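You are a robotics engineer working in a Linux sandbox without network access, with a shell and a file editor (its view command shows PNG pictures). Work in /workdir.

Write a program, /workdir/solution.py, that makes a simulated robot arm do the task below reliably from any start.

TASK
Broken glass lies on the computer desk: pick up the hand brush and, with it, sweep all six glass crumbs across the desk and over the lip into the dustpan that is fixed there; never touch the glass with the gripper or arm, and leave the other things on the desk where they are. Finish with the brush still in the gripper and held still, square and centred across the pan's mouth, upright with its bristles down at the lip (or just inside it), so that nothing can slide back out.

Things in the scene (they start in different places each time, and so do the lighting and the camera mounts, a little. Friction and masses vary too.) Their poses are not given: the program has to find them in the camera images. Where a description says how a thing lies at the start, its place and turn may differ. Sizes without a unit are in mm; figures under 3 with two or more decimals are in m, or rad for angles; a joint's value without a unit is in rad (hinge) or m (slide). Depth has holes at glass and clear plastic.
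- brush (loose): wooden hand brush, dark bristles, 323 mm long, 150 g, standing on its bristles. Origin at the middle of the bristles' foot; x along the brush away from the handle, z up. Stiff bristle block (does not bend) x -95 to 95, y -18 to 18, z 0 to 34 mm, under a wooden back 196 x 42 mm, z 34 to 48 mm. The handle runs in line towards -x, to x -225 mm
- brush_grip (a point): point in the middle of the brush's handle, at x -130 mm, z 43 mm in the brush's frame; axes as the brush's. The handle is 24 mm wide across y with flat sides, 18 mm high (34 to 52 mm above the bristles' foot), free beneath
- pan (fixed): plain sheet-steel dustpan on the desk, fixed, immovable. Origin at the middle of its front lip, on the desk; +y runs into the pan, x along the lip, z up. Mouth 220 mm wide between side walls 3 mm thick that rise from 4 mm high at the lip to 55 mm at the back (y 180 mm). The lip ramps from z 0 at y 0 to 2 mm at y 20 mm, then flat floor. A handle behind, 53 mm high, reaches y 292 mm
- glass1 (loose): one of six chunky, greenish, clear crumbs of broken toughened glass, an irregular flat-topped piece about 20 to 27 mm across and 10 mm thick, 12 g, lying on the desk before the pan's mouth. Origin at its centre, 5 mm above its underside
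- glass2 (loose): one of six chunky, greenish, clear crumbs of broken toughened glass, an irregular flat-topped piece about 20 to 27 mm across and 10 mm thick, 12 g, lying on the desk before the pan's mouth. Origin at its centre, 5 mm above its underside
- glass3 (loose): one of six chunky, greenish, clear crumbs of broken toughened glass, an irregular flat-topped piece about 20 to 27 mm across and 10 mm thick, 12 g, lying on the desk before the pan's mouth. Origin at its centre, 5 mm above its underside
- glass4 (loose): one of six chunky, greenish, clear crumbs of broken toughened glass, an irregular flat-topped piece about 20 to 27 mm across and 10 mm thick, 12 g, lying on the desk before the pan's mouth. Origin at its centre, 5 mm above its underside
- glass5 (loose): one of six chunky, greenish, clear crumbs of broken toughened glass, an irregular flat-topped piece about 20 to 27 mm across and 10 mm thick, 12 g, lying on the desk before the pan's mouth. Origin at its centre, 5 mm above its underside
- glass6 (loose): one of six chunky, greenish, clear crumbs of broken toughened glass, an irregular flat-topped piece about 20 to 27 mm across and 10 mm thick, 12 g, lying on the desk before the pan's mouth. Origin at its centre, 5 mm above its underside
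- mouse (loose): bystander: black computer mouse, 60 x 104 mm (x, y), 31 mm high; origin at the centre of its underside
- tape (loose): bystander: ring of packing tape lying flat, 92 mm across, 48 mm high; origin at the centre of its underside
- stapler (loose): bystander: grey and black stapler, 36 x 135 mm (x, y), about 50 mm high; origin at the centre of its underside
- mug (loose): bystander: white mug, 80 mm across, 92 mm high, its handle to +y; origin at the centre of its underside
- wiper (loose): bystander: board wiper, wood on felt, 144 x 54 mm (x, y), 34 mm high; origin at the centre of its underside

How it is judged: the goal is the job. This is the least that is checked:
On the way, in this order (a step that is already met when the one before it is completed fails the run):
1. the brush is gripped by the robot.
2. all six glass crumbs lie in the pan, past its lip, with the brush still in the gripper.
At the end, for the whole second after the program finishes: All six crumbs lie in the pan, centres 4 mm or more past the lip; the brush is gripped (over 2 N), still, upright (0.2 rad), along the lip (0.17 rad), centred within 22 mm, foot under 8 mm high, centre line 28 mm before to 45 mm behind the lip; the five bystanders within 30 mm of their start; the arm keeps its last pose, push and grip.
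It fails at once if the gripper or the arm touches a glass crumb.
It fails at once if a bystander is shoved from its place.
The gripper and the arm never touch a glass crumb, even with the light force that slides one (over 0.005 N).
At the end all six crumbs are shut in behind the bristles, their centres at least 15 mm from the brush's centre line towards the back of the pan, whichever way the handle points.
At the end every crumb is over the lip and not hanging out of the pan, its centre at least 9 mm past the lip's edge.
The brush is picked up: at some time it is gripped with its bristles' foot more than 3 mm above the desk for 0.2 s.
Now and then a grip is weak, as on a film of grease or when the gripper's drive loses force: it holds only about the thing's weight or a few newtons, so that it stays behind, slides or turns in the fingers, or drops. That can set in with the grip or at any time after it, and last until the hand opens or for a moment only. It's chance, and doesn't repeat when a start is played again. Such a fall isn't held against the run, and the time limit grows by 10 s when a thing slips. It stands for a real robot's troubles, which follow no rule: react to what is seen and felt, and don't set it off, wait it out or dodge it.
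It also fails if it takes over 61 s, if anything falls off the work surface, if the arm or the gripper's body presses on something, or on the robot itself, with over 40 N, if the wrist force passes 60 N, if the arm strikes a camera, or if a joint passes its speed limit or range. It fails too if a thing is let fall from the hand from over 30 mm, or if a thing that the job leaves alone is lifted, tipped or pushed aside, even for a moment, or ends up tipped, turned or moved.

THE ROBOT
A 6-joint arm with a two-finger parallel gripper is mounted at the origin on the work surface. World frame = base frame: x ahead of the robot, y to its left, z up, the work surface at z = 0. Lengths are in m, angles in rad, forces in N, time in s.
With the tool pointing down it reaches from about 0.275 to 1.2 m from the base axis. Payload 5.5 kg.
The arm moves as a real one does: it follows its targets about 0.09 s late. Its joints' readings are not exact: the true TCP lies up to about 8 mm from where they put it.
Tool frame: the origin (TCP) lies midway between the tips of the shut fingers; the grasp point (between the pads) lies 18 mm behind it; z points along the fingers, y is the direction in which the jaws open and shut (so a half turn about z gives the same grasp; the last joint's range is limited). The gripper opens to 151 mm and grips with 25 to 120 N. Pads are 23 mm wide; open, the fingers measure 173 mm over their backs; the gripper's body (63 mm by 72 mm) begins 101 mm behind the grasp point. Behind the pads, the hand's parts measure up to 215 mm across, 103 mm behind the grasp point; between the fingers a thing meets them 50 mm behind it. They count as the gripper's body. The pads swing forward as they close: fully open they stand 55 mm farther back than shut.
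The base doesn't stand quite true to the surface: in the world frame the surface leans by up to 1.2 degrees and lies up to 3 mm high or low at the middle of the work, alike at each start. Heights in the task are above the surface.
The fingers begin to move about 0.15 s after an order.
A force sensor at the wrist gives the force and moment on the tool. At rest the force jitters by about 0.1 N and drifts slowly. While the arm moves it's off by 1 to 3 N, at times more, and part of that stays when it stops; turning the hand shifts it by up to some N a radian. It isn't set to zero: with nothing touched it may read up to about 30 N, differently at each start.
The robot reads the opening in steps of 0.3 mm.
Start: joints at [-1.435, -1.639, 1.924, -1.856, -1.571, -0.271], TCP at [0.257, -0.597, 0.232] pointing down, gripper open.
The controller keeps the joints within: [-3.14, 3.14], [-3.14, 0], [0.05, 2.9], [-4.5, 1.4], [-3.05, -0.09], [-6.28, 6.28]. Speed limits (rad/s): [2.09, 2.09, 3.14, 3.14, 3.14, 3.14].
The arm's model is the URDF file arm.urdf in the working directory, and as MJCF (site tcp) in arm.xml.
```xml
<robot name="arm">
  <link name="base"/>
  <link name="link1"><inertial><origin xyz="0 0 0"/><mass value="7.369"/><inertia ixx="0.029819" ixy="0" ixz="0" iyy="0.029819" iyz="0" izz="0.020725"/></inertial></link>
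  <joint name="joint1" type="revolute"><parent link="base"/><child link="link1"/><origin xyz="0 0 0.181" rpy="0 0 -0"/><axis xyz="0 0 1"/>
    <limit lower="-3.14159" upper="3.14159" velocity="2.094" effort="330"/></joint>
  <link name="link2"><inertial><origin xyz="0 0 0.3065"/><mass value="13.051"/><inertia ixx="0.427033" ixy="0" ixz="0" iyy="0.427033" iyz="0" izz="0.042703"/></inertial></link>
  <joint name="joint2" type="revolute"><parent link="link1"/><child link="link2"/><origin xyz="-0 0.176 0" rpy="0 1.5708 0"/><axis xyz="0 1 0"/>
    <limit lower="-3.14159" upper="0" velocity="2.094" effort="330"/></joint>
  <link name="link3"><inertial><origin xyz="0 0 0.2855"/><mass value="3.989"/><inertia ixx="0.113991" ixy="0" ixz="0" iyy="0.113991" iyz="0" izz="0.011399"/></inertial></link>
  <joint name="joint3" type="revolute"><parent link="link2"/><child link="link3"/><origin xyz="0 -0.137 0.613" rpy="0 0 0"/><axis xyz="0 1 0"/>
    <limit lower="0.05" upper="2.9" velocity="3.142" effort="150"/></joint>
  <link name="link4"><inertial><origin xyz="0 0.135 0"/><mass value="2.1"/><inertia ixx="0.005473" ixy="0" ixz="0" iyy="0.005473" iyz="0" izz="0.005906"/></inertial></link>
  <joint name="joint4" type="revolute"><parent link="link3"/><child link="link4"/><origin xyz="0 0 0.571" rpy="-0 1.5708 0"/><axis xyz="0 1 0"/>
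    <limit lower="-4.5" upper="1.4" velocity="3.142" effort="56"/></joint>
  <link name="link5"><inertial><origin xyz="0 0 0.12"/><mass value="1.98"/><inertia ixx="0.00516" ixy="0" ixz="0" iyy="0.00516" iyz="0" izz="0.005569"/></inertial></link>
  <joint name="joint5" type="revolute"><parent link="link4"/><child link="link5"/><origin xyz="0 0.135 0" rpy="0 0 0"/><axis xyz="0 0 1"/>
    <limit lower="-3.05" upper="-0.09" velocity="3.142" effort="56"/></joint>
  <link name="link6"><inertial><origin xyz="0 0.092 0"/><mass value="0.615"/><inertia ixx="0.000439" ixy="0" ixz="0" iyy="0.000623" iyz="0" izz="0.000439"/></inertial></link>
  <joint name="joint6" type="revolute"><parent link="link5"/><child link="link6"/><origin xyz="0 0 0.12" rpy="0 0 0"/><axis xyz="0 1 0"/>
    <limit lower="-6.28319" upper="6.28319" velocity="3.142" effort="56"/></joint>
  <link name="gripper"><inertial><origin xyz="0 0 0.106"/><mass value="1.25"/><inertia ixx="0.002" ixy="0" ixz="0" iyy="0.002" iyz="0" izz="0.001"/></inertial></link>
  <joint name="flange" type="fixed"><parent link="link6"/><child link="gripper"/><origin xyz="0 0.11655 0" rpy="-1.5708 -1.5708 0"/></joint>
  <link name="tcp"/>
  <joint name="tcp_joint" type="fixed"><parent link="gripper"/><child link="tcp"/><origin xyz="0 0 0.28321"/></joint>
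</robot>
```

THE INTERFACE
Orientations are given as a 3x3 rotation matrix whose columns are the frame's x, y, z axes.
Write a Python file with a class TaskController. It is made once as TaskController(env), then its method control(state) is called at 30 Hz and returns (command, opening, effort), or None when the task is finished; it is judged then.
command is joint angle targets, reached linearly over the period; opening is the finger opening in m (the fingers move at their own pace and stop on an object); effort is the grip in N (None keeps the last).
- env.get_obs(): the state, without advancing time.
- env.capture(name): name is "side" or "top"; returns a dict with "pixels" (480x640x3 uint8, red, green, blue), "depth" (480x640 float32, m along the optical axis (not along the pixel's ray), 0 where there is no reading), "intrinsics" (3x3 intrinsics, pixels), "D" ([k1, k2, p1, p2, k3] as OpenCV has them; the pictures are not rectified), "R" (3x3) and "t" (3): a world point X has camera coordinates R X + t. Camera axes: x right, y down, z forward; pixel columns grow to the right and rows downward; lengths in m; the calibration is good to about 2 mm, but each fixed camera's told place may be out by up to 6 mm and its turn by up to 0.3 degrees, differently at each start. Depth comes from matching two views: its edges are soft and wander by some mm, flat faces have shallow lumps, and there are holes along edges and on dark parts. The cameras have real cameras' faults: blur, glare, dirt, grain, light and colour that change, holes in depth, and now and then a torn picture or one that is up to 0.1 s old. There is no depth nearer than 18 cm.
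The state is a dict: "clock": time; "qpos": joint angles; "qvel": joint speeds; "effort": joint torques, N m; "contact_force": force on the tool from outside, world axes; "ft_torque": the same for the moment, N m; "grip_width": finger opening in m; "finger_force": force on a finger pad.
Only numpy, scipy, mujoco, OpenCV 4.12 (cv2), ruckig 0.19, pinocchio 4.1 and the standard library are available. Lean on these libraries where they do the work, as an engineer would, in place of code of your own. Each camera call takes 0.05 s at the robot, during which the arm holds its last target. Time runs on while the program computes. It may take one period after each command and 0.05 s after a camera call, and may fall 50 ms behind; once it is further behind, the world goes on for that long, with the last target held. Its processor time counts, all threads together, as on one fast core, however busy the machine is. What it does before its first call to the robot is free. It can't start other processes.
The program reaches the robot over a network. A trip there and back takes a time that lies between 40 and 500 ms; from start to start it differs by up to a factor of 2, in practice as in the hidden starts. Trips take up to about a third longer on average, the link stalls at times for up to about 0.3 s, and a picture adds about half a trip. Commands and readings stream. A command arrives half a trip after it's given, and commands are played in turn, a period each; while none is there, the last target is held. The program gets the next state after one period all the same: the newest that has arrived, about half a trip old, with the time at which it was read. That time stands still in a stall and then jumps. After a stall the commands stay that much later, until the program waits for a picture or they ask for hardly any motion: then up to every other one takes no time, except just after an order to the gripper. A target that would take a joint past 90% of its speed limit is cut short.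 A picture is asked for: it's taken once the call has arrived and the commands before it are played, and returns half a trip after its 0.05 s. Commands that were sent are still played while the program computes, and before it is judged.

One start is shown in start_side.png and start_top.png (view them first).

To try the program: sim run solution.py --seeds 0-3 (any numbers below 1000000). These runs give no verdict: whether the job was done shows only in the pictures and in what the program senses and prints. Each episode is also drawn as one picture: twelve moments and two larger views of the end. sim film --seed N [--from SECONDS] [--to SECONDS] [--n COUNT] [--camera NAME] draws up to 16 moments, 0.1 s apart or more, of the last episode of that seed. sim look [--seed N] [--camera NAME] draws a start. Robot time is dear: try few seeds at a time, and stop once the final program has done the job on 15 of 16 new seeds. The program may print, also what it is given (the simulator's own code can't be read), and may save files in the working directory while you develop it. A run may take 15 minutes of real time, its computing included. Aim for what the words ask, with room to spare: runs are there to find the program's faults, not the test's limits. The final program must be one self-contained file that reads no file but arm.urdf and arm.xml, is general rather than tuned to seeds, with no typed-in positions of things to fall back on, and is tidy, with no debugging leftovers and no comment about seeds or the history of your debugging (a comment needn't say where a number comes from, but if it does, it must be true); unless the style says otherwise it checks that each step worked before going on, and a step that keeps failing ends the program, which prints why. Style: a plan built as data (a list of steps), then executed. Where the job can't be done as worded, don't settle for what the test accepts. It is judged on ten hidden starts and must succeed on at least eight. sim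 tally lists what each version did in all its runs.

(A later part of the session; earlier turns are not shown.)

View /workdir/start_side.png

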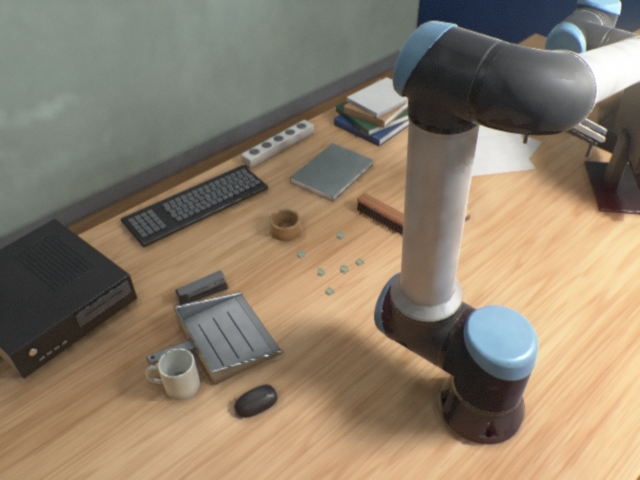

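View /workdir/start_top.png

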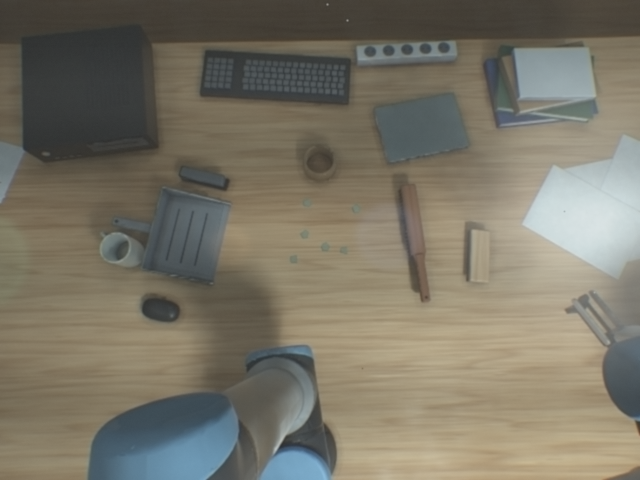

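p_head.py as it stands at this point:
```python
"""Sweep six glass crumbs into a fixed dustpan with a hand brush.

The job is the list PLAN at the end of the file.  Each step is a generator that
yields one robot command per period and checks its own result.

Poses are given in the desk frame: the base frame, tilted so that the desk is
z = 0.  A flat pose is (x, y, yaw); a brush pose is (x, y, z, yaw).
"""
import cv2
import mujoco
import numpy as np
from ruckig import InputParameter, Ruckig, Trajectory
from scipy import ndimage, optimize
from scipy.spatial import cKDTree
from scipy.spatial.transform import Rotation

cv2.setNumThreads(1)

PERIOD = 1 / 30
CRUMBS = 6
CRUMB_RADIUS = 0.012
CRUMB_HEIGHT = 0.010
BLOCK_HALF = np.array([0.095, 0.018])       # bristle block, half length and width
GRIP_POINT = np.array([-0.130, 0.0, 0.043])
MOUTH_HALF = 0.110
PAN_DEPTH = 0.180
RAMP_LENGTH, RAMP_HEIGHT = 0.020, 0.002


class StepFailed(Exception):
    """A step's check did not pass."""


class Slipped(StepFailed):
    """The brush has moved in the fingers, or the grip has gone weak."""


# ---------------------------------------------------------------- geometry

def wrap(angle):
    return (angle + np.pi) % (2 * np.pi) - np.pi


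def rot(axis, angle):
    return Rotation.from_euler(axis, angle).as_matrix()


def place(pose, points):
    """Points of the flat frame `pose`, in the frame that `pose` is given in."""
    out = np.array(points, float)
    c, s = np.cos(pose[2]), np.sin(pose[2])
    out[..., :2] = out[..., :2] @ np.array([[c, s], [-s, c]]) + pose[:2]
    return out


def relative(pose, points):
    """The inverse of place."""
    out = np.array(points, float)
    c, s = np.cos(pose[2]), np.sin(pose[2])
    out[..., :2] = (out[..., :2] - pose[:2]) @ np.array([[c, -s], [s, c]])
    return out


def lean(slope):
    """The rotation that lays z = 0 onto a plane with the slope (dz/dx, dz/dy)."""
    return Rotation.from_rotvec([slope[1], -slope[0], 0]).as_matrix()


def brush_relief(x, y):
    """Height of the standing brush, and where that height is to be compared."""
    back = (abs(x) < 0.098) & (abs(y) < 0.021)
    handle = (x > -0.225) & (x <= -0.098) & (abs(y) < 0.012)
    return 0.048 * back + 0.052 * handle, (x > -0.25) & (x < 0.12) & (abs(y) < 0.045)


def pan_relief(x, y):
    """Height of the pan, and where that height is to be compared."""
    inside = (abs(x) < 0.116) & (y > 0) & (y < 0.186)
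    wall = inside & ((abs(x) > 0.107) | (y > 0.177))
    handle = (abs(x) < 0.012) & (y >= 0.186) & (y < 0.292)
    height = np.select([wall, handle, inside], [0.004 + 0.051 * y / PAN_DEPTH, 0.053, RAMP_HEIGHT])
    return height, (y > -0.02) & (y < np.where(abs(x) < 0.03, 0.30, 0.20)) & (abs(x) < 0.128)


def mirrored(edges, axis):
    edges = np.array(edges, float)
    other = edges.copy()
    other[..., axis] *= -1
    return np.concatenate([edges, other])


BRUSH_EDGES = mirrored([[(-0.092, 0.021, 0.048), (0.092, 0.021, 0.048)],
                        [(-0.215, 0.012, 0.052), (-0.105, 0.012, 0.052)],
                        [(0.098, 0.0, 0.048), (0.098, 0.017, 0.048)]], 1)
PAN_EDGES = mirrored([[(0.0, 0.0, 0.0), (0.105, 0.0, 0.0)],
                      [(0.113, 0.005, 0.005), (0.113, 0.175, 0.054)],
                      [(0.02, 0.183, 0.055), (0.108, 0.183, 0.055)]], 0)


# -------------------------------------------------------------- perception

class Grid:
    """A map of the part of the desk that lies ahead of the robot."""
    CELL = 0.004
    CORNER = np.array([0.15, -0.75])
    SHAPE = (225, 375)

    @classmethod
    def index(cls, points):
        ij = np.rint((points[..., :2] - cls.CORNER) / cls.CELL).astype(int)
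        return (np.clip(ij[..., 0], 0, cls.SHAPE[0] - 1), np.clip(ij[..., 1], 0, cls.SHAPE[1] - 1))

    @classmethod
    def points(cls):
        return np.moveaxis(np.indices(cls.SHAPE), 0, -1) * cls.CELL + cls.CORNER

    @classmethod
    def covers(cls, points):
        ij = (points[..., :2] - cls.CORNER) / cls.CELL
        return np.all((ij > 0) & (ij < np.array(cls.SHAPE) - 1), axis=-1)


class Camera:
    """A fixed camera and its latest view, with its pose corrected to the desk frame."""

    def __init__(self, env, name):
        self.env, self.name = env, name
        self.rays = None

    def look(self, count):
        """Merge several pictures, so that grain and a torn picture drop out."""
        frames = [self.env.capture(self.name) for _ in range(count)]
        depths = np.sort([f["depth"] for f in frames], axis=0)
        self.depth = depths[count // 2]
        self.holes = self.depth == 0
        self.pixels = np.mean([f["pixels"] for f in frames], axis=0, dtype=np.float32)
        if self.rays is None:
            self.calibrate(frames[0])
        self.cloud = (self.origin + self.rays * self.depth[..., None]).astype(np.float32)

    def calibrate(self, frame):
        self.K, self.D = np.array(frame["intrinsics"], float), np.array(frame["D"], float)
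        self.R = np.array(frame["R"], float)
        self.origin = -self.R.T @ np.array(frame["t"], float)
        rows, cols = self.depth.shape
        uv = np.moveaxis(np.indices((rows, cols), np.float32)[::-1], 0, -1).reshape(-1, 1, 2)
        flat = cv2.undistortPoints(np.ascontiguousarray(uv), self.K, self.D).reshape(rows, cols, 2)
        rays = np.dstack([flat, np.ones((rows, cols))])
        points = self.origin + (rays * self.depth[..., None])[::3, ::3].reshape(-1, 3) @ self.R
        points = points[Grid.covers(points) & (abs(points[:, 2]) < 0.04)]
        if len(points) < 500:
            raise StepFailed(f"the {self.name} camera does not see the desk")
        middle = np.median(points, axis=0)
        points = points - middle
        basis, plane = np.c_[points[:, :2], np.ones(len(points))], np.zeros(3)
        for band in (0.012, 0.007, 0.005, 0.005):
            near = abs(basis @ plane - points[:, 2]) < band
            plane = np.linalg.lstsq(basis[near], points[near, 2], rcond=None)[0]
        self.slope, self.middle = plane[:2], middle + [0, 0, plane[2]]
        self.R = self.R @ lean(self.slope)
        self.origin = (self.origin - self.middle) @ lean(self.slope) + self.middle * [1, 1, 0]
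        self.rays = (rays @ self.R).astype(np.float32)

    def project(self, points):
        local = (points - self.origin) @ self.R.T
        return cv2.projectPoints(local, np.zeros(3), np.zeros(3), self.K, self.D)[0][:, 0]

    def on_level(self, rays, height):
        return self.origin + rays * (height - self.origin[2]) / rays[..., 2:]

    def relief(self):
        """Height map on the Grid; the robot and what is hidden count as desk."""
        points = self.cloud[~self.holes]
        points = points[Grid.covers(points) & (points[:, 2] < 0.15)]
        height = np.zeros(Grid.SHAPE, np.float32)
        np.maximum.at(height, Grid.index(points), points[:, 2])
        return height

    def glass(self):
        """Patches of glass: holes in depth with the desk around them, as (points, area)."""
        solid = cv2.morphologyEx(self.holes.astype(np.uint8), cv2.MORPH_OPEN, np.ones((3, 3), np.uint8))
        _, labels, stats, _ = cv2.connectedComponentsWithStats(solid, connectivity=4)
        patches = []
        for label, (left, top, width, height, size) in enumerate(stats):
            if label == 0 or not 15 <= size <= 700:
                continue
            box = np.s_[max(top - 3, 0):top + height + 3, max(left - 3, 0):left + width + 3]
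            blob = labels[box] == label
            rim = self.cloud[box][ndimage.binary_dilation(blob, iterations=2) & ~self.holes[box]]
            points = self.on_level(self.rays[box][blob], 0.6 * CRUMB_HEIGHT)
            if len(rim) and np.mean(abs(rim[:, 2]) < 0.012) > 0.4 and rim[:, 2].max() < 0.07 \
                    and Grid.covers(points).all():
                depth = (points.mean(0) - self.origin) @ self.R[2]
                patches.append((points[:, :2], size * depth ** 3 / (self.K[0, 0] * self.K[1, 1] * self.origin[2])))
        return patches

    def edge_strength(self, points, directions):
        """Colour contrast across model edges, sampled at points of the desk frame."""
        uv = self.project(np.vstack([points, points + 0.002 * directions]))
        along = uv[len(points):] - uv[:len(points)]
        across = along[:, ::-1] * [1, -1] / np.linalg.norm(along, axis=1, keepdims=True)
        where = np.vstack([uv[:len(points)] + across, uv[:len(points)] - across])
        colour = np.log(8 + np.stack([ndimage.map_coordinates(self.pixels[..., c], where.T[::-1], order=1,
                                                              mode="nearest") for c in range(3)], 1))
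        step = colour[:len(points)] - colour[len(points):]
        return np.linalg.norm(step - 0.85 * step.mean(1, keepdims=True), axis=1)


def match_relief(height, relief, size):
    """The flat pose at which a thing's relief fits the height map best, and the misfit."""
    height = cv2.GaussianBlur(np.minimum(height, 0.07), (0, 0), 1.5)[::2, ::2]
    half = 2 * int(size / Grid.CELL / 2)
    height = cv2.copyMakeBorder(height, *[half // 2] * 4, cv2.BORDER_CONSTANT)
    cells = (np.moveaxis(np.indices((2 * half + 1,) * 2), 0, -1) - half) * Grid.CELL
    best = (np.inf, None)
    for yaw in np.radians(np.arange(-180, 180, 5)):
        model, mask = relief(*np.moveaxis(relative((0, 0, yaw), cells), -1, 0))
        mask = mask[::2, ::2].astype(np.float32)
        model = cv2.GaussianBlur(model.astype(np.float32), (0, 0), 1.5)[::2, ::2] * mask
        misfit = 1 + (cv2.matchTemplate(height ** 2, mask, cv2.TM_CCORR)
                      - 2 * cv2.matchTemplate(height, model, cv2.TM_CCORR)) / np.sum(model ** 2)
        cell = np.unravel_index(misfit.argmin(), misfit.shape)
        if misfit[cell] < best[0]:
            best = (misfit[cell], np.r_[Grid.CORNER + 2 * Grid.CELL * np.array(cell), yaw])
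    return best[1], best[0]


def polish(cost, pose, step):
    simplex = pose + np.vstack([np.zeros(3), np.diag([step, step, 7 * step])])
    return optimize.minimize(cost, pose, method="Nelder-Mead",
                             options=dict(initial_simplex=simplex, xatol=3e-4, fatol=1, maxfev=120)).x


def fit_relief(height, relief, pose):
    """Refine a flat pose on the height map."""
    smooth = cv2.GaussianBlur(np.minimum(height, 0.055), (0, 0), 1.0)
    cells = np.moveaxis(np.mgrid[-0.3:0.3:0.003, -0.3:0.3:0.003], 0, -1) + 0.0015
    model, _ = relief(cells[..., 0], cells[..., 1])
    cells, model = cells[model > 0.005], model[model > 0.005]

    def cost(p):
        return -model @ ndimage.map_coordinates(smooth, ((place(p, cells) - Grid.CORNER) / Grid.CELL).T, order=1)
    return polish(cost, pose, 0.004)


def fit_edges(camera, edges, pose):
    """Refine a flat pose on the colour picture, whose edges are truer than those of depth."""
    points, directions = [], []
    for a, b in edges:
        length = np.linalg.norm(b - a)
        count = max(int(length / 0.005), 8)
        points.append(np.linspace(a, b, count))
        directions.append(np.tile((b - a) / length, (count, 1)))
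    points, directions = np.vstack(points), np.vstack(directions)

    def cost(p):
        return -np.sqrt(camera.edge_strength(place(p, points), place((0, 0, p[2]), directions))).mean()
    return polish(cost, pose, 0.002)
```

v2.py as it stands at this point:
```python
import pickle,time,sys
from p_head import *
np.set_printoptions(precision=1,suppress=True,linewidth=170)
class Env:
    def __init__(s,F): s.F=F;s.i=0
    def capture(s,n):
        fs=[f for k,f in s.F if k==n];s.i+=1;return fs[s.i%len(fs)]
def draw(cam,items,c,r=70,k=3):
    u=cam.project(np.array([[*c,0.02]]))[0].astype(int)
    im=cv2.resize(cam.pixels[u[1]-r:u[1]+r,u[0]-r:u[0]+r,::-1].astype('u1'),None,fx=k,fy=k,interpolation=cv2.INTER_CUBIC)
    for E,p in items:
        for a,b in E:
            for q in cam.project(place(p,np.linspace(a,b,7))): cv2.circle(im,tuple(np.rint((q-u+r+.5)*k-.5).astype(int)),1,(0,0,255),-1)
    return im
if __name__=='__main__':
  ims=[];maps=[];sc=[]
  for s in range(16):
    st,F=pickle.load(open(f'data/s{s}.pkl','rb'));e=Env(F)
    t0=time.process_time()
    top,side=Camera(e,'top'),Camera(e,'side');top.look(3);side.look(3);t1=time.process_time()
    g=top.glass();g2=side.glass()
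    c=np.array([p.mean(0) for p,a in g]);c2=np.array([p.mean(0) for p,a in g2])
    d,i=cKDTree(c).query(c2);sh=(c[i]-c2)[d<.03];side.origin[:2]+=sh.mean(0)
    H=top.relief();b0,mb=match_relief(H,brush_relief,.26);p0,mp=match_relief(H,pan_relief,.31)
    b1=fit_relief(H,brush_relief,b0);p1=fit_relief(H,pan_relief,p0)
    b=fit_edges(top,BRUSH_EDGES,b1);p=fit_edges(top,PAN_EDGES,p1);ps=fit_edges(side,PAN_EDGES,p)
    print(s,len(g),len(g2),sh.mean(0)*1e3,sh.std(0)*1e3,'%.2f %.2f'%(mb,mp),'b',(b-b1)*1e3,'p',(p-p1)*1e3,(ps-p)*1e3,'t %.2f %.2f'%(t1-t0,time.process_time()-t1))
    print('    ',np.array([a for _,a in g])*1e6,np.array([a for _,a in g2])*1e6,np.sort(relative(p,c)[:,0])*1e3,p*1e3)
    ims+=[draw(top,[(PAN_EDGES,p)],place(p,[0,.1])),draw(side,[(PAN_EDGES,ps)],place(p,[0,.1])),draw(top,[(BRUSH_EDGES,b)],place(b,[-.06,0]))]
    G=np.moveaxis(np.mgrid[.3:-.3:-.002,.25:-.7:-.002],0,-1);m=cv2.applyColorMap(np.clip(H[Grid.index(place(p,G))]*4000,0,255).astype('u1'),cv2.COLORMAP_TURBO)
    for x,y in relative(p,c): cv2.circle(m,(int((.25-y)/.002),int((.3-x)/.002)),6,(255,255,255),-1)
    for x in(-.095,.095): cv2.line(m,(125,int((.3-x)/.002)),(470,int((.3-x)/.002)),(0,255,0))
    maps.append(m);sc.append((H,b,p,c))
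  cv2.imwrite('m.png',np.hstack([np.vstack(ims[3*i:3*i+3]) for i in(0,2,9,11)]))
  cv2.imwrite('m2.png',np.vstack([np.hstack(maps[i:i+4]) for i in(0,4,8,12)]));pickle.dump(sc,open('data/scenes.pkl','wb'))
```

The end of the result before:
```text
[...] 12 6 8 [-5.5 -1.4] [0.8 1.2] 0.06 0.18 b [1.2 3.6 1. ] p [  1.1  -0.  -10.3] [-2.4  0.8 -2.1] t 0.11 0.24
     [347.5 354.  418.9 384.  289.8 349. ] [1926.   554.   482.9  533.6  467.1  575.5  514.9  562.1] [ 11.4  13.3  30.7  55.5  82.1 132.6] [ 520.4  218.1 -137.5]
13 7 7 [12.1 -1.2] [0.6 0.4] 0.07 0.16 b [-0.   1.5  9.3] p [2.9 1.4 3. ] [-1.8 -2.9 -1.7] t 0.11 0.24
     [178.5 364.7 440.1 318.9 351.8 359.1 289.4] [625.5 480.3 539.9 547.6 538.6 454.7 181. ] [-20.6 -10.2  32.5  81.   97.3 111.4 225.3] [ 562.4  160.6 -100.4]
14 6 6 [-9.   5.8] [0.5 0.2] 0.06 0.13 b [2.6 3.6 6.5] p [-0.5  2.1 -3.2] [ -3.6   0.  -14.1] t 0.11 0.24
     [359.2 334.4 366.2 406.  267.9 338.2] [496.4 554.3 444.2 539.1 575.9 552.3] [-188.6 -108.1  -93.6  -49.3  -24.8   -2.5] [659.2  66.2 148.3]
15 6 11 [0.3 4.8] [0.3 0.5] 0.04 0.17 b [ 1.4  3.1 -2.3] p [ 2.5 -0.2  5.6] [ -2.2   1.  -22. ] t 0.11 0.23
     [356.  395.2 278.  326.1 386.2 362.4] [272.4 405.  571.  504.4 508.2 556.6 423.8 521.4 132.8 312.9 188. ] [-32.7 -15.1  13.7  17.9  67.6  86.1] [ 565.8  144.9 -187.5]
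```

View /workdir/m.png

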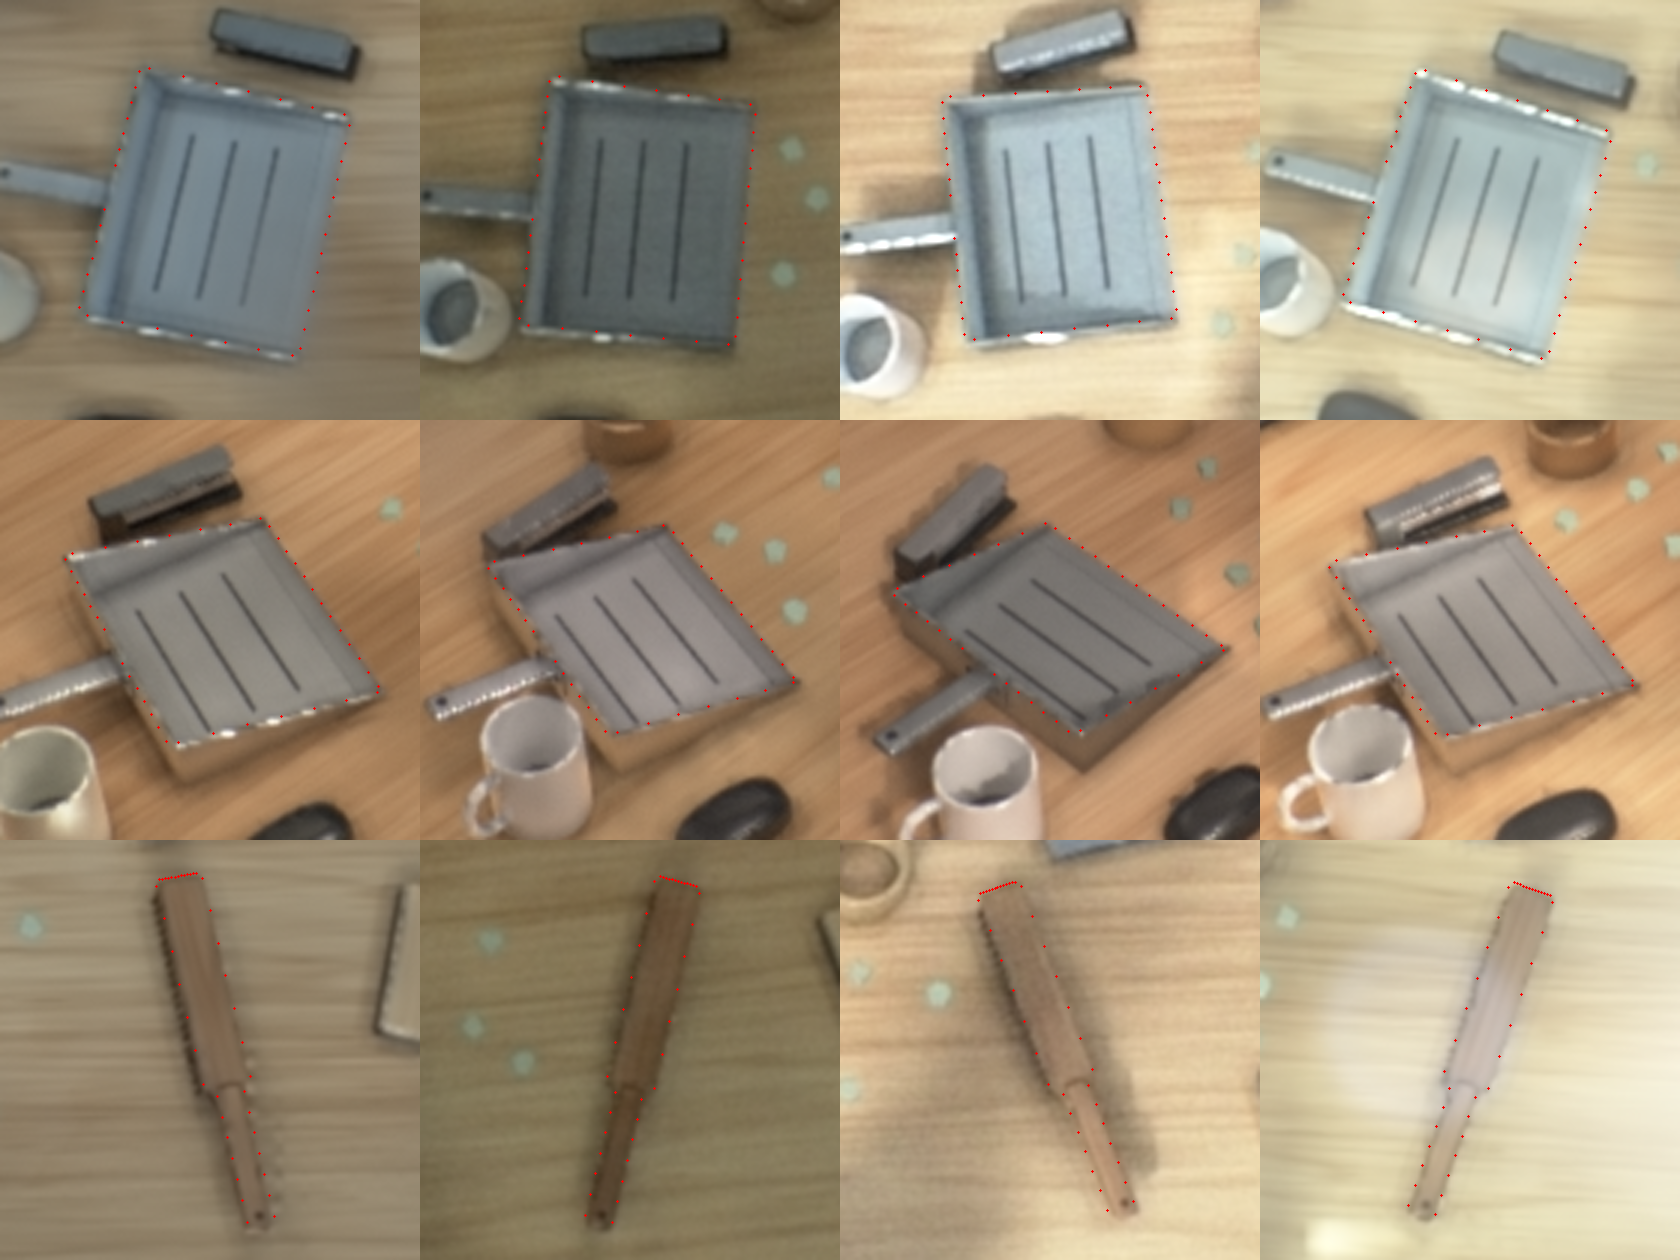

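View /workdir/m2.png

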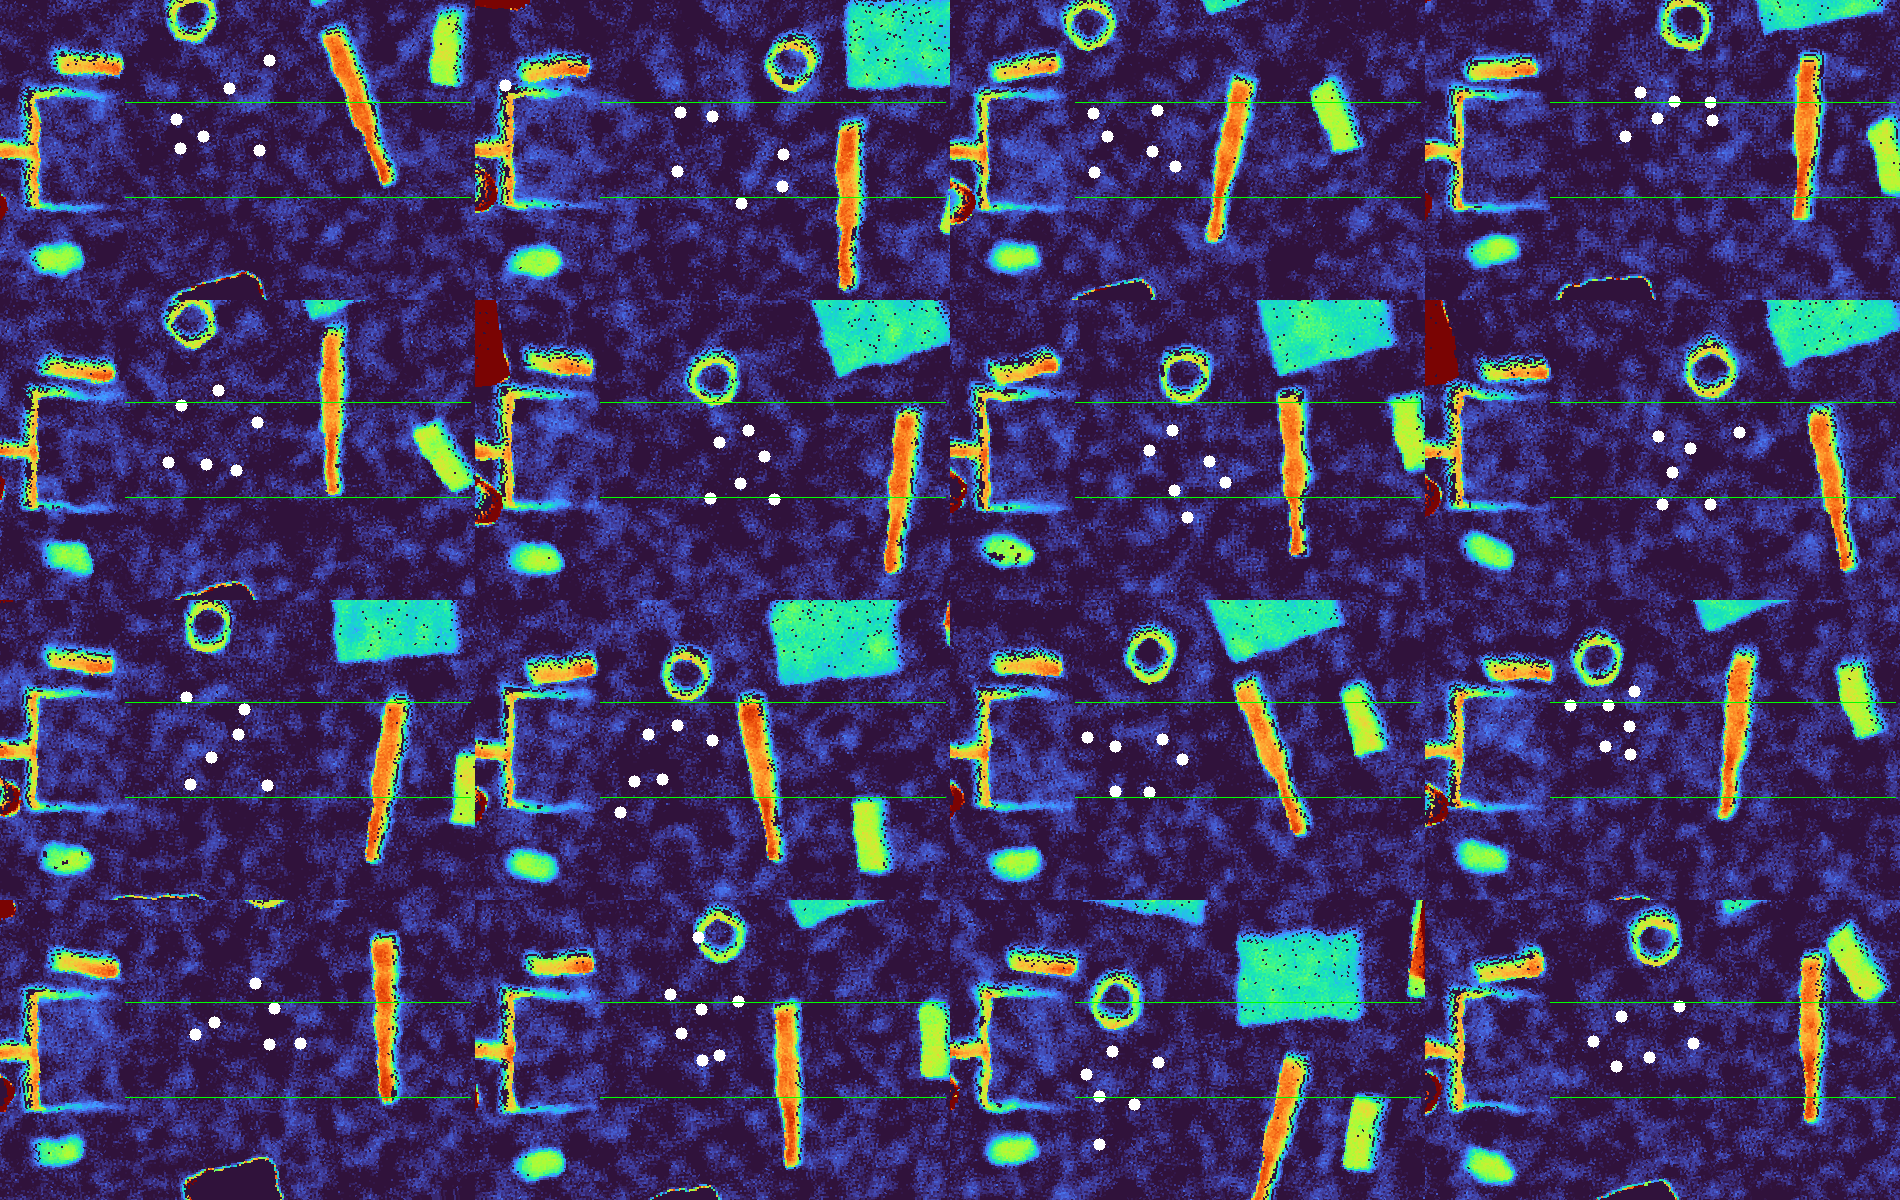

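```bash
cd /workdir; python - <<'E'
s=open('p_head.py').read()
s=s.replace('''        points = self.cloud[~self.holes]
        points = points[Grid.covers(points) & (points[:, 2] < 0.15)]
''','''        robot = ~self.holes & (self.cloud[..., 2] > 0.16)
        points = self.cloud[~self.holes & ~ndimage.maximum_filter(robot, 17)]
        points = points[Grid.covers(points)]
''')
s=s.replace('''np.mean(abs(rim[:, 2]) < 0.012) > 0.4 and''','''np.mean(abs(rim[:, 2]) < 0.012) > 0.6 and''')
open('p_head.py','w').write(s)
E
cat > p_plan.py <<'E'

# --------------------------------------------------------- stroke planning

class Planner:
    """Chooses strokes by trying them on a quasi-static model of pushed discs.

    It works in the pan's frame, with points as complex numbers.  A stroke is
    four flat brush poses; a delivering stroke ends across the pan's mouth.
    """
    MOUTH_Y = 0.012         # the brush's centre line at the end of a delivery
    INSIDE_Y = 0.024        # a crumb past this line is in the pan
    OUTLINE = np.r_[np.linspace(-0.097, 0.097, 13) + 0.02j, np.linspace(-0.097, 0.097, 13) - 0.02j,
                    -0.097, 0.097].astype(np.complex64)
    HANDLE = np.array([-0.130, -0.160, -0.190, -0.215], np.complex64)
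    HANDLE_RADII = np.array([0.030, 0.015, 0.015, 0.015], np.float32)    # the first takes in the fingers
    CELL, CORNER, SIZE = 0.002, -0.6 - 0.9j, 600

    def __init__(self, pan, height, brush):
        self.pan = pan
        self.random = np.random.default_rng(0)
        self.base = complex(*relative(pan, (0, 0)))
        cells = np.moveaxis(np.indices((self.SIZE,) * 2), 0, -1) * self.CELL + [self.CORNER.real, self.CORNER.imag]
        x, y = abs(cells[..., 0]), cells[..., 1]
        desk = place(pan, cells)
        height = cv2.medianBlur(cv2.morphologyEx(height, cv2.MORPH_CLOSE, np.ones((3, 3))), 3)[Grid.index(desk)]
        height[brush_relief(*np.moveaxis(relative(brush, desk), -1, 0))[1]] = 0
        height[(x < 0.128) & (y > 0) & (y < PAN_DEPTH)] = 0
        things = height > 0.014
        walls = (abs(x - MOUTH_HALF - 0.002) < 0.0025) & (y >= 0) & (y < PAN_DEPTH)
        tall = ndimage.maximum_filter(height > 0.07, 25)

        def distance(mask):
            return self.CELL * (cv2.distanceTransform((~mask).astype(np.uint8), cv2.DIST_L2, 5)
                                - cv2.distanceTransform(mask.astype(np.uint8), cv2.DIST_L2, 5))
        self.to_things = distance(things)
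        self.to_block = np.minimum(self.to_things, distance(walls) + 0.002)
        self.to_handle = distance(things | tall | (walls & (y > 0.055)))

    def sample(self, field, points):
        cells = (points - np.complex64(self.CORNER)) * np.float32(1 / self.CELL)
        return field[np.clip((cells.real + 0.5).astype(np.int32), 0, self.SIZE - 1),
                     np.clip((cells.imag + 0.5).astype(np.int32), 0, self.SIZE - 1)]

    @staticmethod
    def frames(poses):
        poses = np.asarray(poses, np.float32)
        return poses[..., :1] + 1j * poses[..., 1:2], np.cos(poses[..., 2:]) + 1j * np.sin(poses[..., 2:])

    def clearance(self, poses):
        """Room between the gripped brush and everything but the glass."""
        centre, axis = self.frames(poses)
        handle = centre + axis * self.HANDLE
        return np.minimum.reduce([self.sample(self.to_block, centre + axis * self.OUTLINE).min(-1),
                                  (self.sample(self.to_handle, handle) - self.HANDLE_RADII).min(-1),
                                  abs(handle[..., 0] - self.base) - 0.30])

    @classmethod
    def glass_gap(cls, poses, crumbs):
        """Room between the brush and the nearest crumb."""
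        centre, axis = cls.frames(poses)
        local = (crumbs - centre) * axis.conj()
        dx, dy = abs(local.real) - BLOCK_HALF[0], abs(local.imag) - BLOCK_HALF[1]
        return np.maximum(dx, dy).min(-1, initial=1.0) - CRUMB_RADIUS

    @classmethod
    def inside(cls, crumbs):
        return (crumbs.imag > cls.INSIDE_Y) & (crumbs.imag < PAN_DEPTH) & (abs(crumbs.real) < MOUTH_HALF)

    @staticmethod
    def resample(strokes, count):
        """Evenly spaced poses along each stroke, and the strokes' lengths."""
        legs = np.diff(strokes, axis=1)
        lengths = np.hypot(legs[..., 0], legs[..., 1]) + BLOCK_HALF[0] * abs(legs[..., 2]) + 1e-6
        total = lengths.sum(1)
        along = total[:, None, None] * np.linspace(0, 1, count)[:, None]
        shares = np.clip((along - (lengths.cumsum(1) - lengths)[:, None]) / lengths[:, None], 0, 1)
        return strokes[:, :1] + shares @ legs, total

    def push(self, paths, crumbs, friction):
        """Where the crumbs end up, and how far they are forced against the walls' front ends."""
        centres, axes = (np.ascontiguousarray(a[..., 0].T) for a in self.frames(paths))
        crumbs = np.broadcast_to(crumbs, (len(paths), crumbs.shape[-1])).T.astype(np.complex64, order="C")
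        first, second = np.triu_indices(len(crumbs), 1)
        pairs = (np.eye(len(crumbs))[first] - np.eye(len(crumbs))[second]).astype(np.complex64)
        (half_x, half_y), friction = BLOCK_HALF.tolist(), np.float32(friction)
        jam = np.zeros(len(paths), np.float32)
        for k in range(1, len(centres)):
            local = (crumbs - centres[k]) * axes[k].conj()
            drag = (crumbs - centres[k - 1]) * axes[k - 1].conj() - local
            away = local - local.real.clip(-half_x, half_x) - 1j * local.imag.clip(-half_y, half_y)
            gap = abs(away) + 1e-6
            normal, depth = away * (1 / gap), np.maximum(CRUMB_RADIUS - gap, 0)
            carried = (drag * normal.conj()).imag.clip(-friction * depth, friction * depth)
            moved = crumbs + (depth + 1j * carried) * normal * axes[k]
            apart = pairs @ moved
            moved += pairs.T @ (apart * (0.6 * np.maximum(2 * CRUMB_RADIUS / (abs(apart) + 1e-3) - 1, 0)))
            in_pan = (crumbs.imag > 0.004) & (abs(crumbs.real) < MOUTH_HALF)
            moved -= in_pan * (moved.real - moved.real.clip(CRUMB_RADIUS - MOUTH_HALF, MOUTH_HALF - CRUMB_RADIUS))
            at_wall = (abs(abs(moved.real) - MOUTH_HALF) < 0.018) & (abs(moved.imag + 0.006) < 0.010)
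            jam += (at_wall * np.maximum(moved.imag - crumbs.imag, 0)).sum(0)
            crumbs = moved
        return crumbs.T, jam

    def work_left(self, crumbs):
        """Roughly how many more strokes these crumbs will take."""
        x, y, out = abs(crumbs.real), crumbs.imag, ~self.inside(crumbs)
        aside = np.maximum(x - 0.055 + 0.15 * np.minimum(y, 0), 0)
        cornered = np.clip((x - 0.08) / 0.02, 0, 1) * np.clip((y + 0.045) / 0.025, 0, 3)
        crowded = np.maximum(0.055 - self.sample(self.to_things, crumbs), 0)
        each = 0.25 + abs(y) + 0.5 * np.tanh(aside / 0.04) + 4 * aside + 0.6 * cornered + 600 * crowded ** 2
        return 0.6 * out.any(-1) + np.where(out, each, 6 * np.maximum(x - 0.07, 0)).sum(-1)

    def score(self, strokes, crumbs, trials):
        """Cost of each stroke over the trials (friction, shift of the crumbs), and whether it is safe."""
        paths, length = self.resample(strokes, 56)
        room = self.clearance(np.concatenate([paths[:, 1::2], strokes], axis=1))
        gap = self.glass_gap(strokes[:, 0], crumbs)
        unsafe = np.maximum(0.010 - room.min(1), 0) + np.maximum(0.010 - gap, 0) + np.maximum(length - 0.55, 0)
        cost = (300 * unsafe + (unsafe > 0) + 40 * np.maximum(0.025 - room, 0).mean(1)
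                + 15 * np.maximum(0.022 - gap, 0) + 0.8 * length + 0.12 * abs(strokes[:, 0, 2]))
        for friction, shift in trials:
            ends, jam = self.push(paths, crumbs + shift, friction)
            cost += (self.work_left(ends) + 60 * jam) / len(trials)
        return cost, unsafe == 0

    def guesses(self, crumbs, count, deliver):
        """Random strokes that start behind a crumb and head for the pan or its centre line."""
        uniform, normal = self.random.uniform, self.random.normal
        crumb = self.random.choice(crumbs[~self.inside(crumbs)], count)
        if deliver:
            goal = normal(0, 0.03, count) + 0.03j
        else:
            goal = normal(0, 0.03, count) + 1j * np.minimum(crumb.imag + uniform(-0.06, 0.2, count), 0.04)
        heading = np.exp(1j * np.angle(goal - crumb))
        yaw = wrap(np.angle(heading) - np.pi / 2 + normal(0, 0.25, count))
        if not deliver:
            yaw = wrap(yaw + np.pi * self.random.integers(2, size=count))
        along = uniform(-0.08, 0.08, count) * np.exp(1j * yaw)
        start = crumb - along - heading * (0.045 + self.random.exponential(0.03, count))
        end = goal - along - 0.03 * heading
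        start, end = np.c_[start.real, start.imag, yaw], np.c_[end.real, end.imag, yaw]
        if not deliver:
            return np.linspace(start, end, 4, axis=1)
        entry = np.c_[np.zeros(count), np.maximum(uniform(-0.07, -0.025, count), start[:, 1] / 2), np.zeros(count)]
        bend = (start + entry) / 2 + normal(0, [0.015, 0.005, 0.12], (count, 3))
        return np.stack([start, bend, entry, np.tile([0, self.MOUTH_Y, 0], (count, 1))], axis=1)

    def evolve(self, crumbs, deliver):
        """The best few strokes of one kind, bred from random guesses."""
        trials = [(0.25, 0.005), (0.25, -0.005), (0.7, 0.0)]
        strokes = self.guesses(crumbs, 1200, deliver)
        strokes = strokes[np.argsort(self.score(strokes, crumbs, [(0.4, 0.0)])[0])[:120]]
        costs = self.score(strokes, crumbs, trials)[0]
        for spread in np.geomspace(0.014, 0.002, 9):
            keep = np.argsort(costs)[:24]
            noise = (self.random.normal(size=(240, 4, 3)) * (self.random.random((240, 4, 1)) < 0.5)
                     + 0.4 * self.random.normal(size=(240, 1, 3)))
            noise[:, 3] *= not deliver
            young = np.tile(strokes[keep], (10, 1, 1)) + spread * noise * [1, 1, 8]
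            strokes = np.concatenate([strokes[keep], young])
            costs = np.r_[costs[keep], self.score(young, crumbs, trials)[0]]
        return strokes[np.argsort(costs)[:15]]

    def best_stroke(self, crumbs):
        trials = [(friction, self.random.normal(0, 0.005) + self.random.normal(0, 0.003, len(crumbs)))
                  for friction in np.linspace(0.2, 0.8, 8)]
        best, lowest = None, np.inf
        for deliver in (True, False):
            strokes = self.evolve(crumbs, deliver)
            costs, safe = self.score(strokes, crumbs, trials)
            costs[~safe] = np.inf
            if costs.min() < lowest:
                best, lowest = strokes[costs.argmin()], costs.min()
            if lowest < 1.2:
                break
        if best is None:
            raise StepFailed("no stroke reaches the glass and keeps clear of the other things")
        return best

E
cat p_head.py p_plan.py > lib.py; sed -i 's/from p_head/from lib/' v2.py; OMP_NUM_THREADS=1 python v2.py | grep -v '^   ' | cut -c1-12 | tr '\n' ';'
cat > v3.py <<'E'
import pickle,time,sys
from lib import *
np.set_printoptions(precision=0,suppress=True,linewidth=170)
ims=[]
for s,(H,b,p,c) in enumerate(pickle.load(open('data/scenes.pkl','rb'))):
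    t0=time.process_time();P=Planner(p,H,b);z=relative(p,c)@[1,1j];out=['%.2f'%(time.process_time()-t0)]
    for k in range(7):
        if P.inside(z).all():break
        t0=time.process_time();S=P.best_stroke(z);dt=time.process_time()-t0
        path=P.resample(S[None],200)[0];z2,j=P.push(path,z,.5);z2=z2[0]
        m=np.zeros((600,600,3),'u1');m[P.to_block<.003]=150
        px=lambda w:(int((w.imag+.9)/.002),int((w.real+.6)/.002))
        for i,q in enumerate(path[0,::22]):
            cv2.polylines(m,[np.array([px(complex(*w)) for w in place(q,[(-.225,0),(-.095,0),(-.095,.018),(.095,.018),(.095,-.018),(-.095,-.018),(-.095,0)])])],False,(0,255,255) if i==0 else (160,90,0))
        for w in z: cv2.circle(m,px(w),6,(255,255,255),-1)
        for w in z2: cv2.circle(m,px(w),6,(0,255,0),1)
        m=m[130:430,250:550][::-1,::-1].copy();cv2.putText(m,f'{s}.{k}',(5,290),0,.6,(0,0,255));ims.append(m)
        z=z2;out.append('%d in (%.2fs room %.0f)'%(P.inside(z).sum(),dt,P.clearance(path).min()*1e3))
    print(s,out)
ims+=[ims[0]*0]*(-len(ims)%6)
cv2.imwrite('m.png',np.vstack([np.hstack(ims[i:i+6]) for i in range(0,len(ims),6)]))
E
OMP_NUM_THREADS=1 python v3.py
```

View /workdir/m.png

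```text
0 6 7 [5.3 1;1 6 6 [2.8 9;2 6 6 [-2.6 ;3 6 6 [-1.  ;4 6 6 [-1.6 ;5 6 6 [ 0.6 ;6 6 7 [-4.7 ;7 6 7 [-5.1 ;8 6 6 [7.2 2;9 6 6 [ 6.5 ;10 6 6 [  4.;11 6 6 [-12.;12 6 6 [-5.5;13 6 6 [12.1;14 6 6 [-9. ;15 6 6 [0.3 ;0 ['0.03', '6 in (0.26s room 11)']
1 ['0.03', '6 in (0.27s room 14)']
2 ['0.03', '6 in (0.26s room 14)']
3 ['0.02', '6 in (0.26s room 10)']
4 ['0.03', '6 in (0.26s room 14)']
5 ['0.02', '6 in (0.27s room 14)']
6 ['0.03', '6 in (0.26s room 14)']
7 ['0.03', '6 in (0.27s room 14)']
8 ['0.03', '6 in (0.53s room 10)']
9 ['0.02', '5 in (0.52s room 14)', '6 in (0.26s room 11)']
10 ['0.02', '6 in (0.26s room 14)']
11 ['0.03', '6 in (0.55s room 12)']
12 ['0.03', '6 in (0.28s room 12)']
13 ['0.02', '6 in (0.28s room 14)']
14 ['0.03', '0 in (0.55s room 24)', '6 in (0.55s room 10)']
15 ['0.03', '6 in (0.28s room 14)']
```

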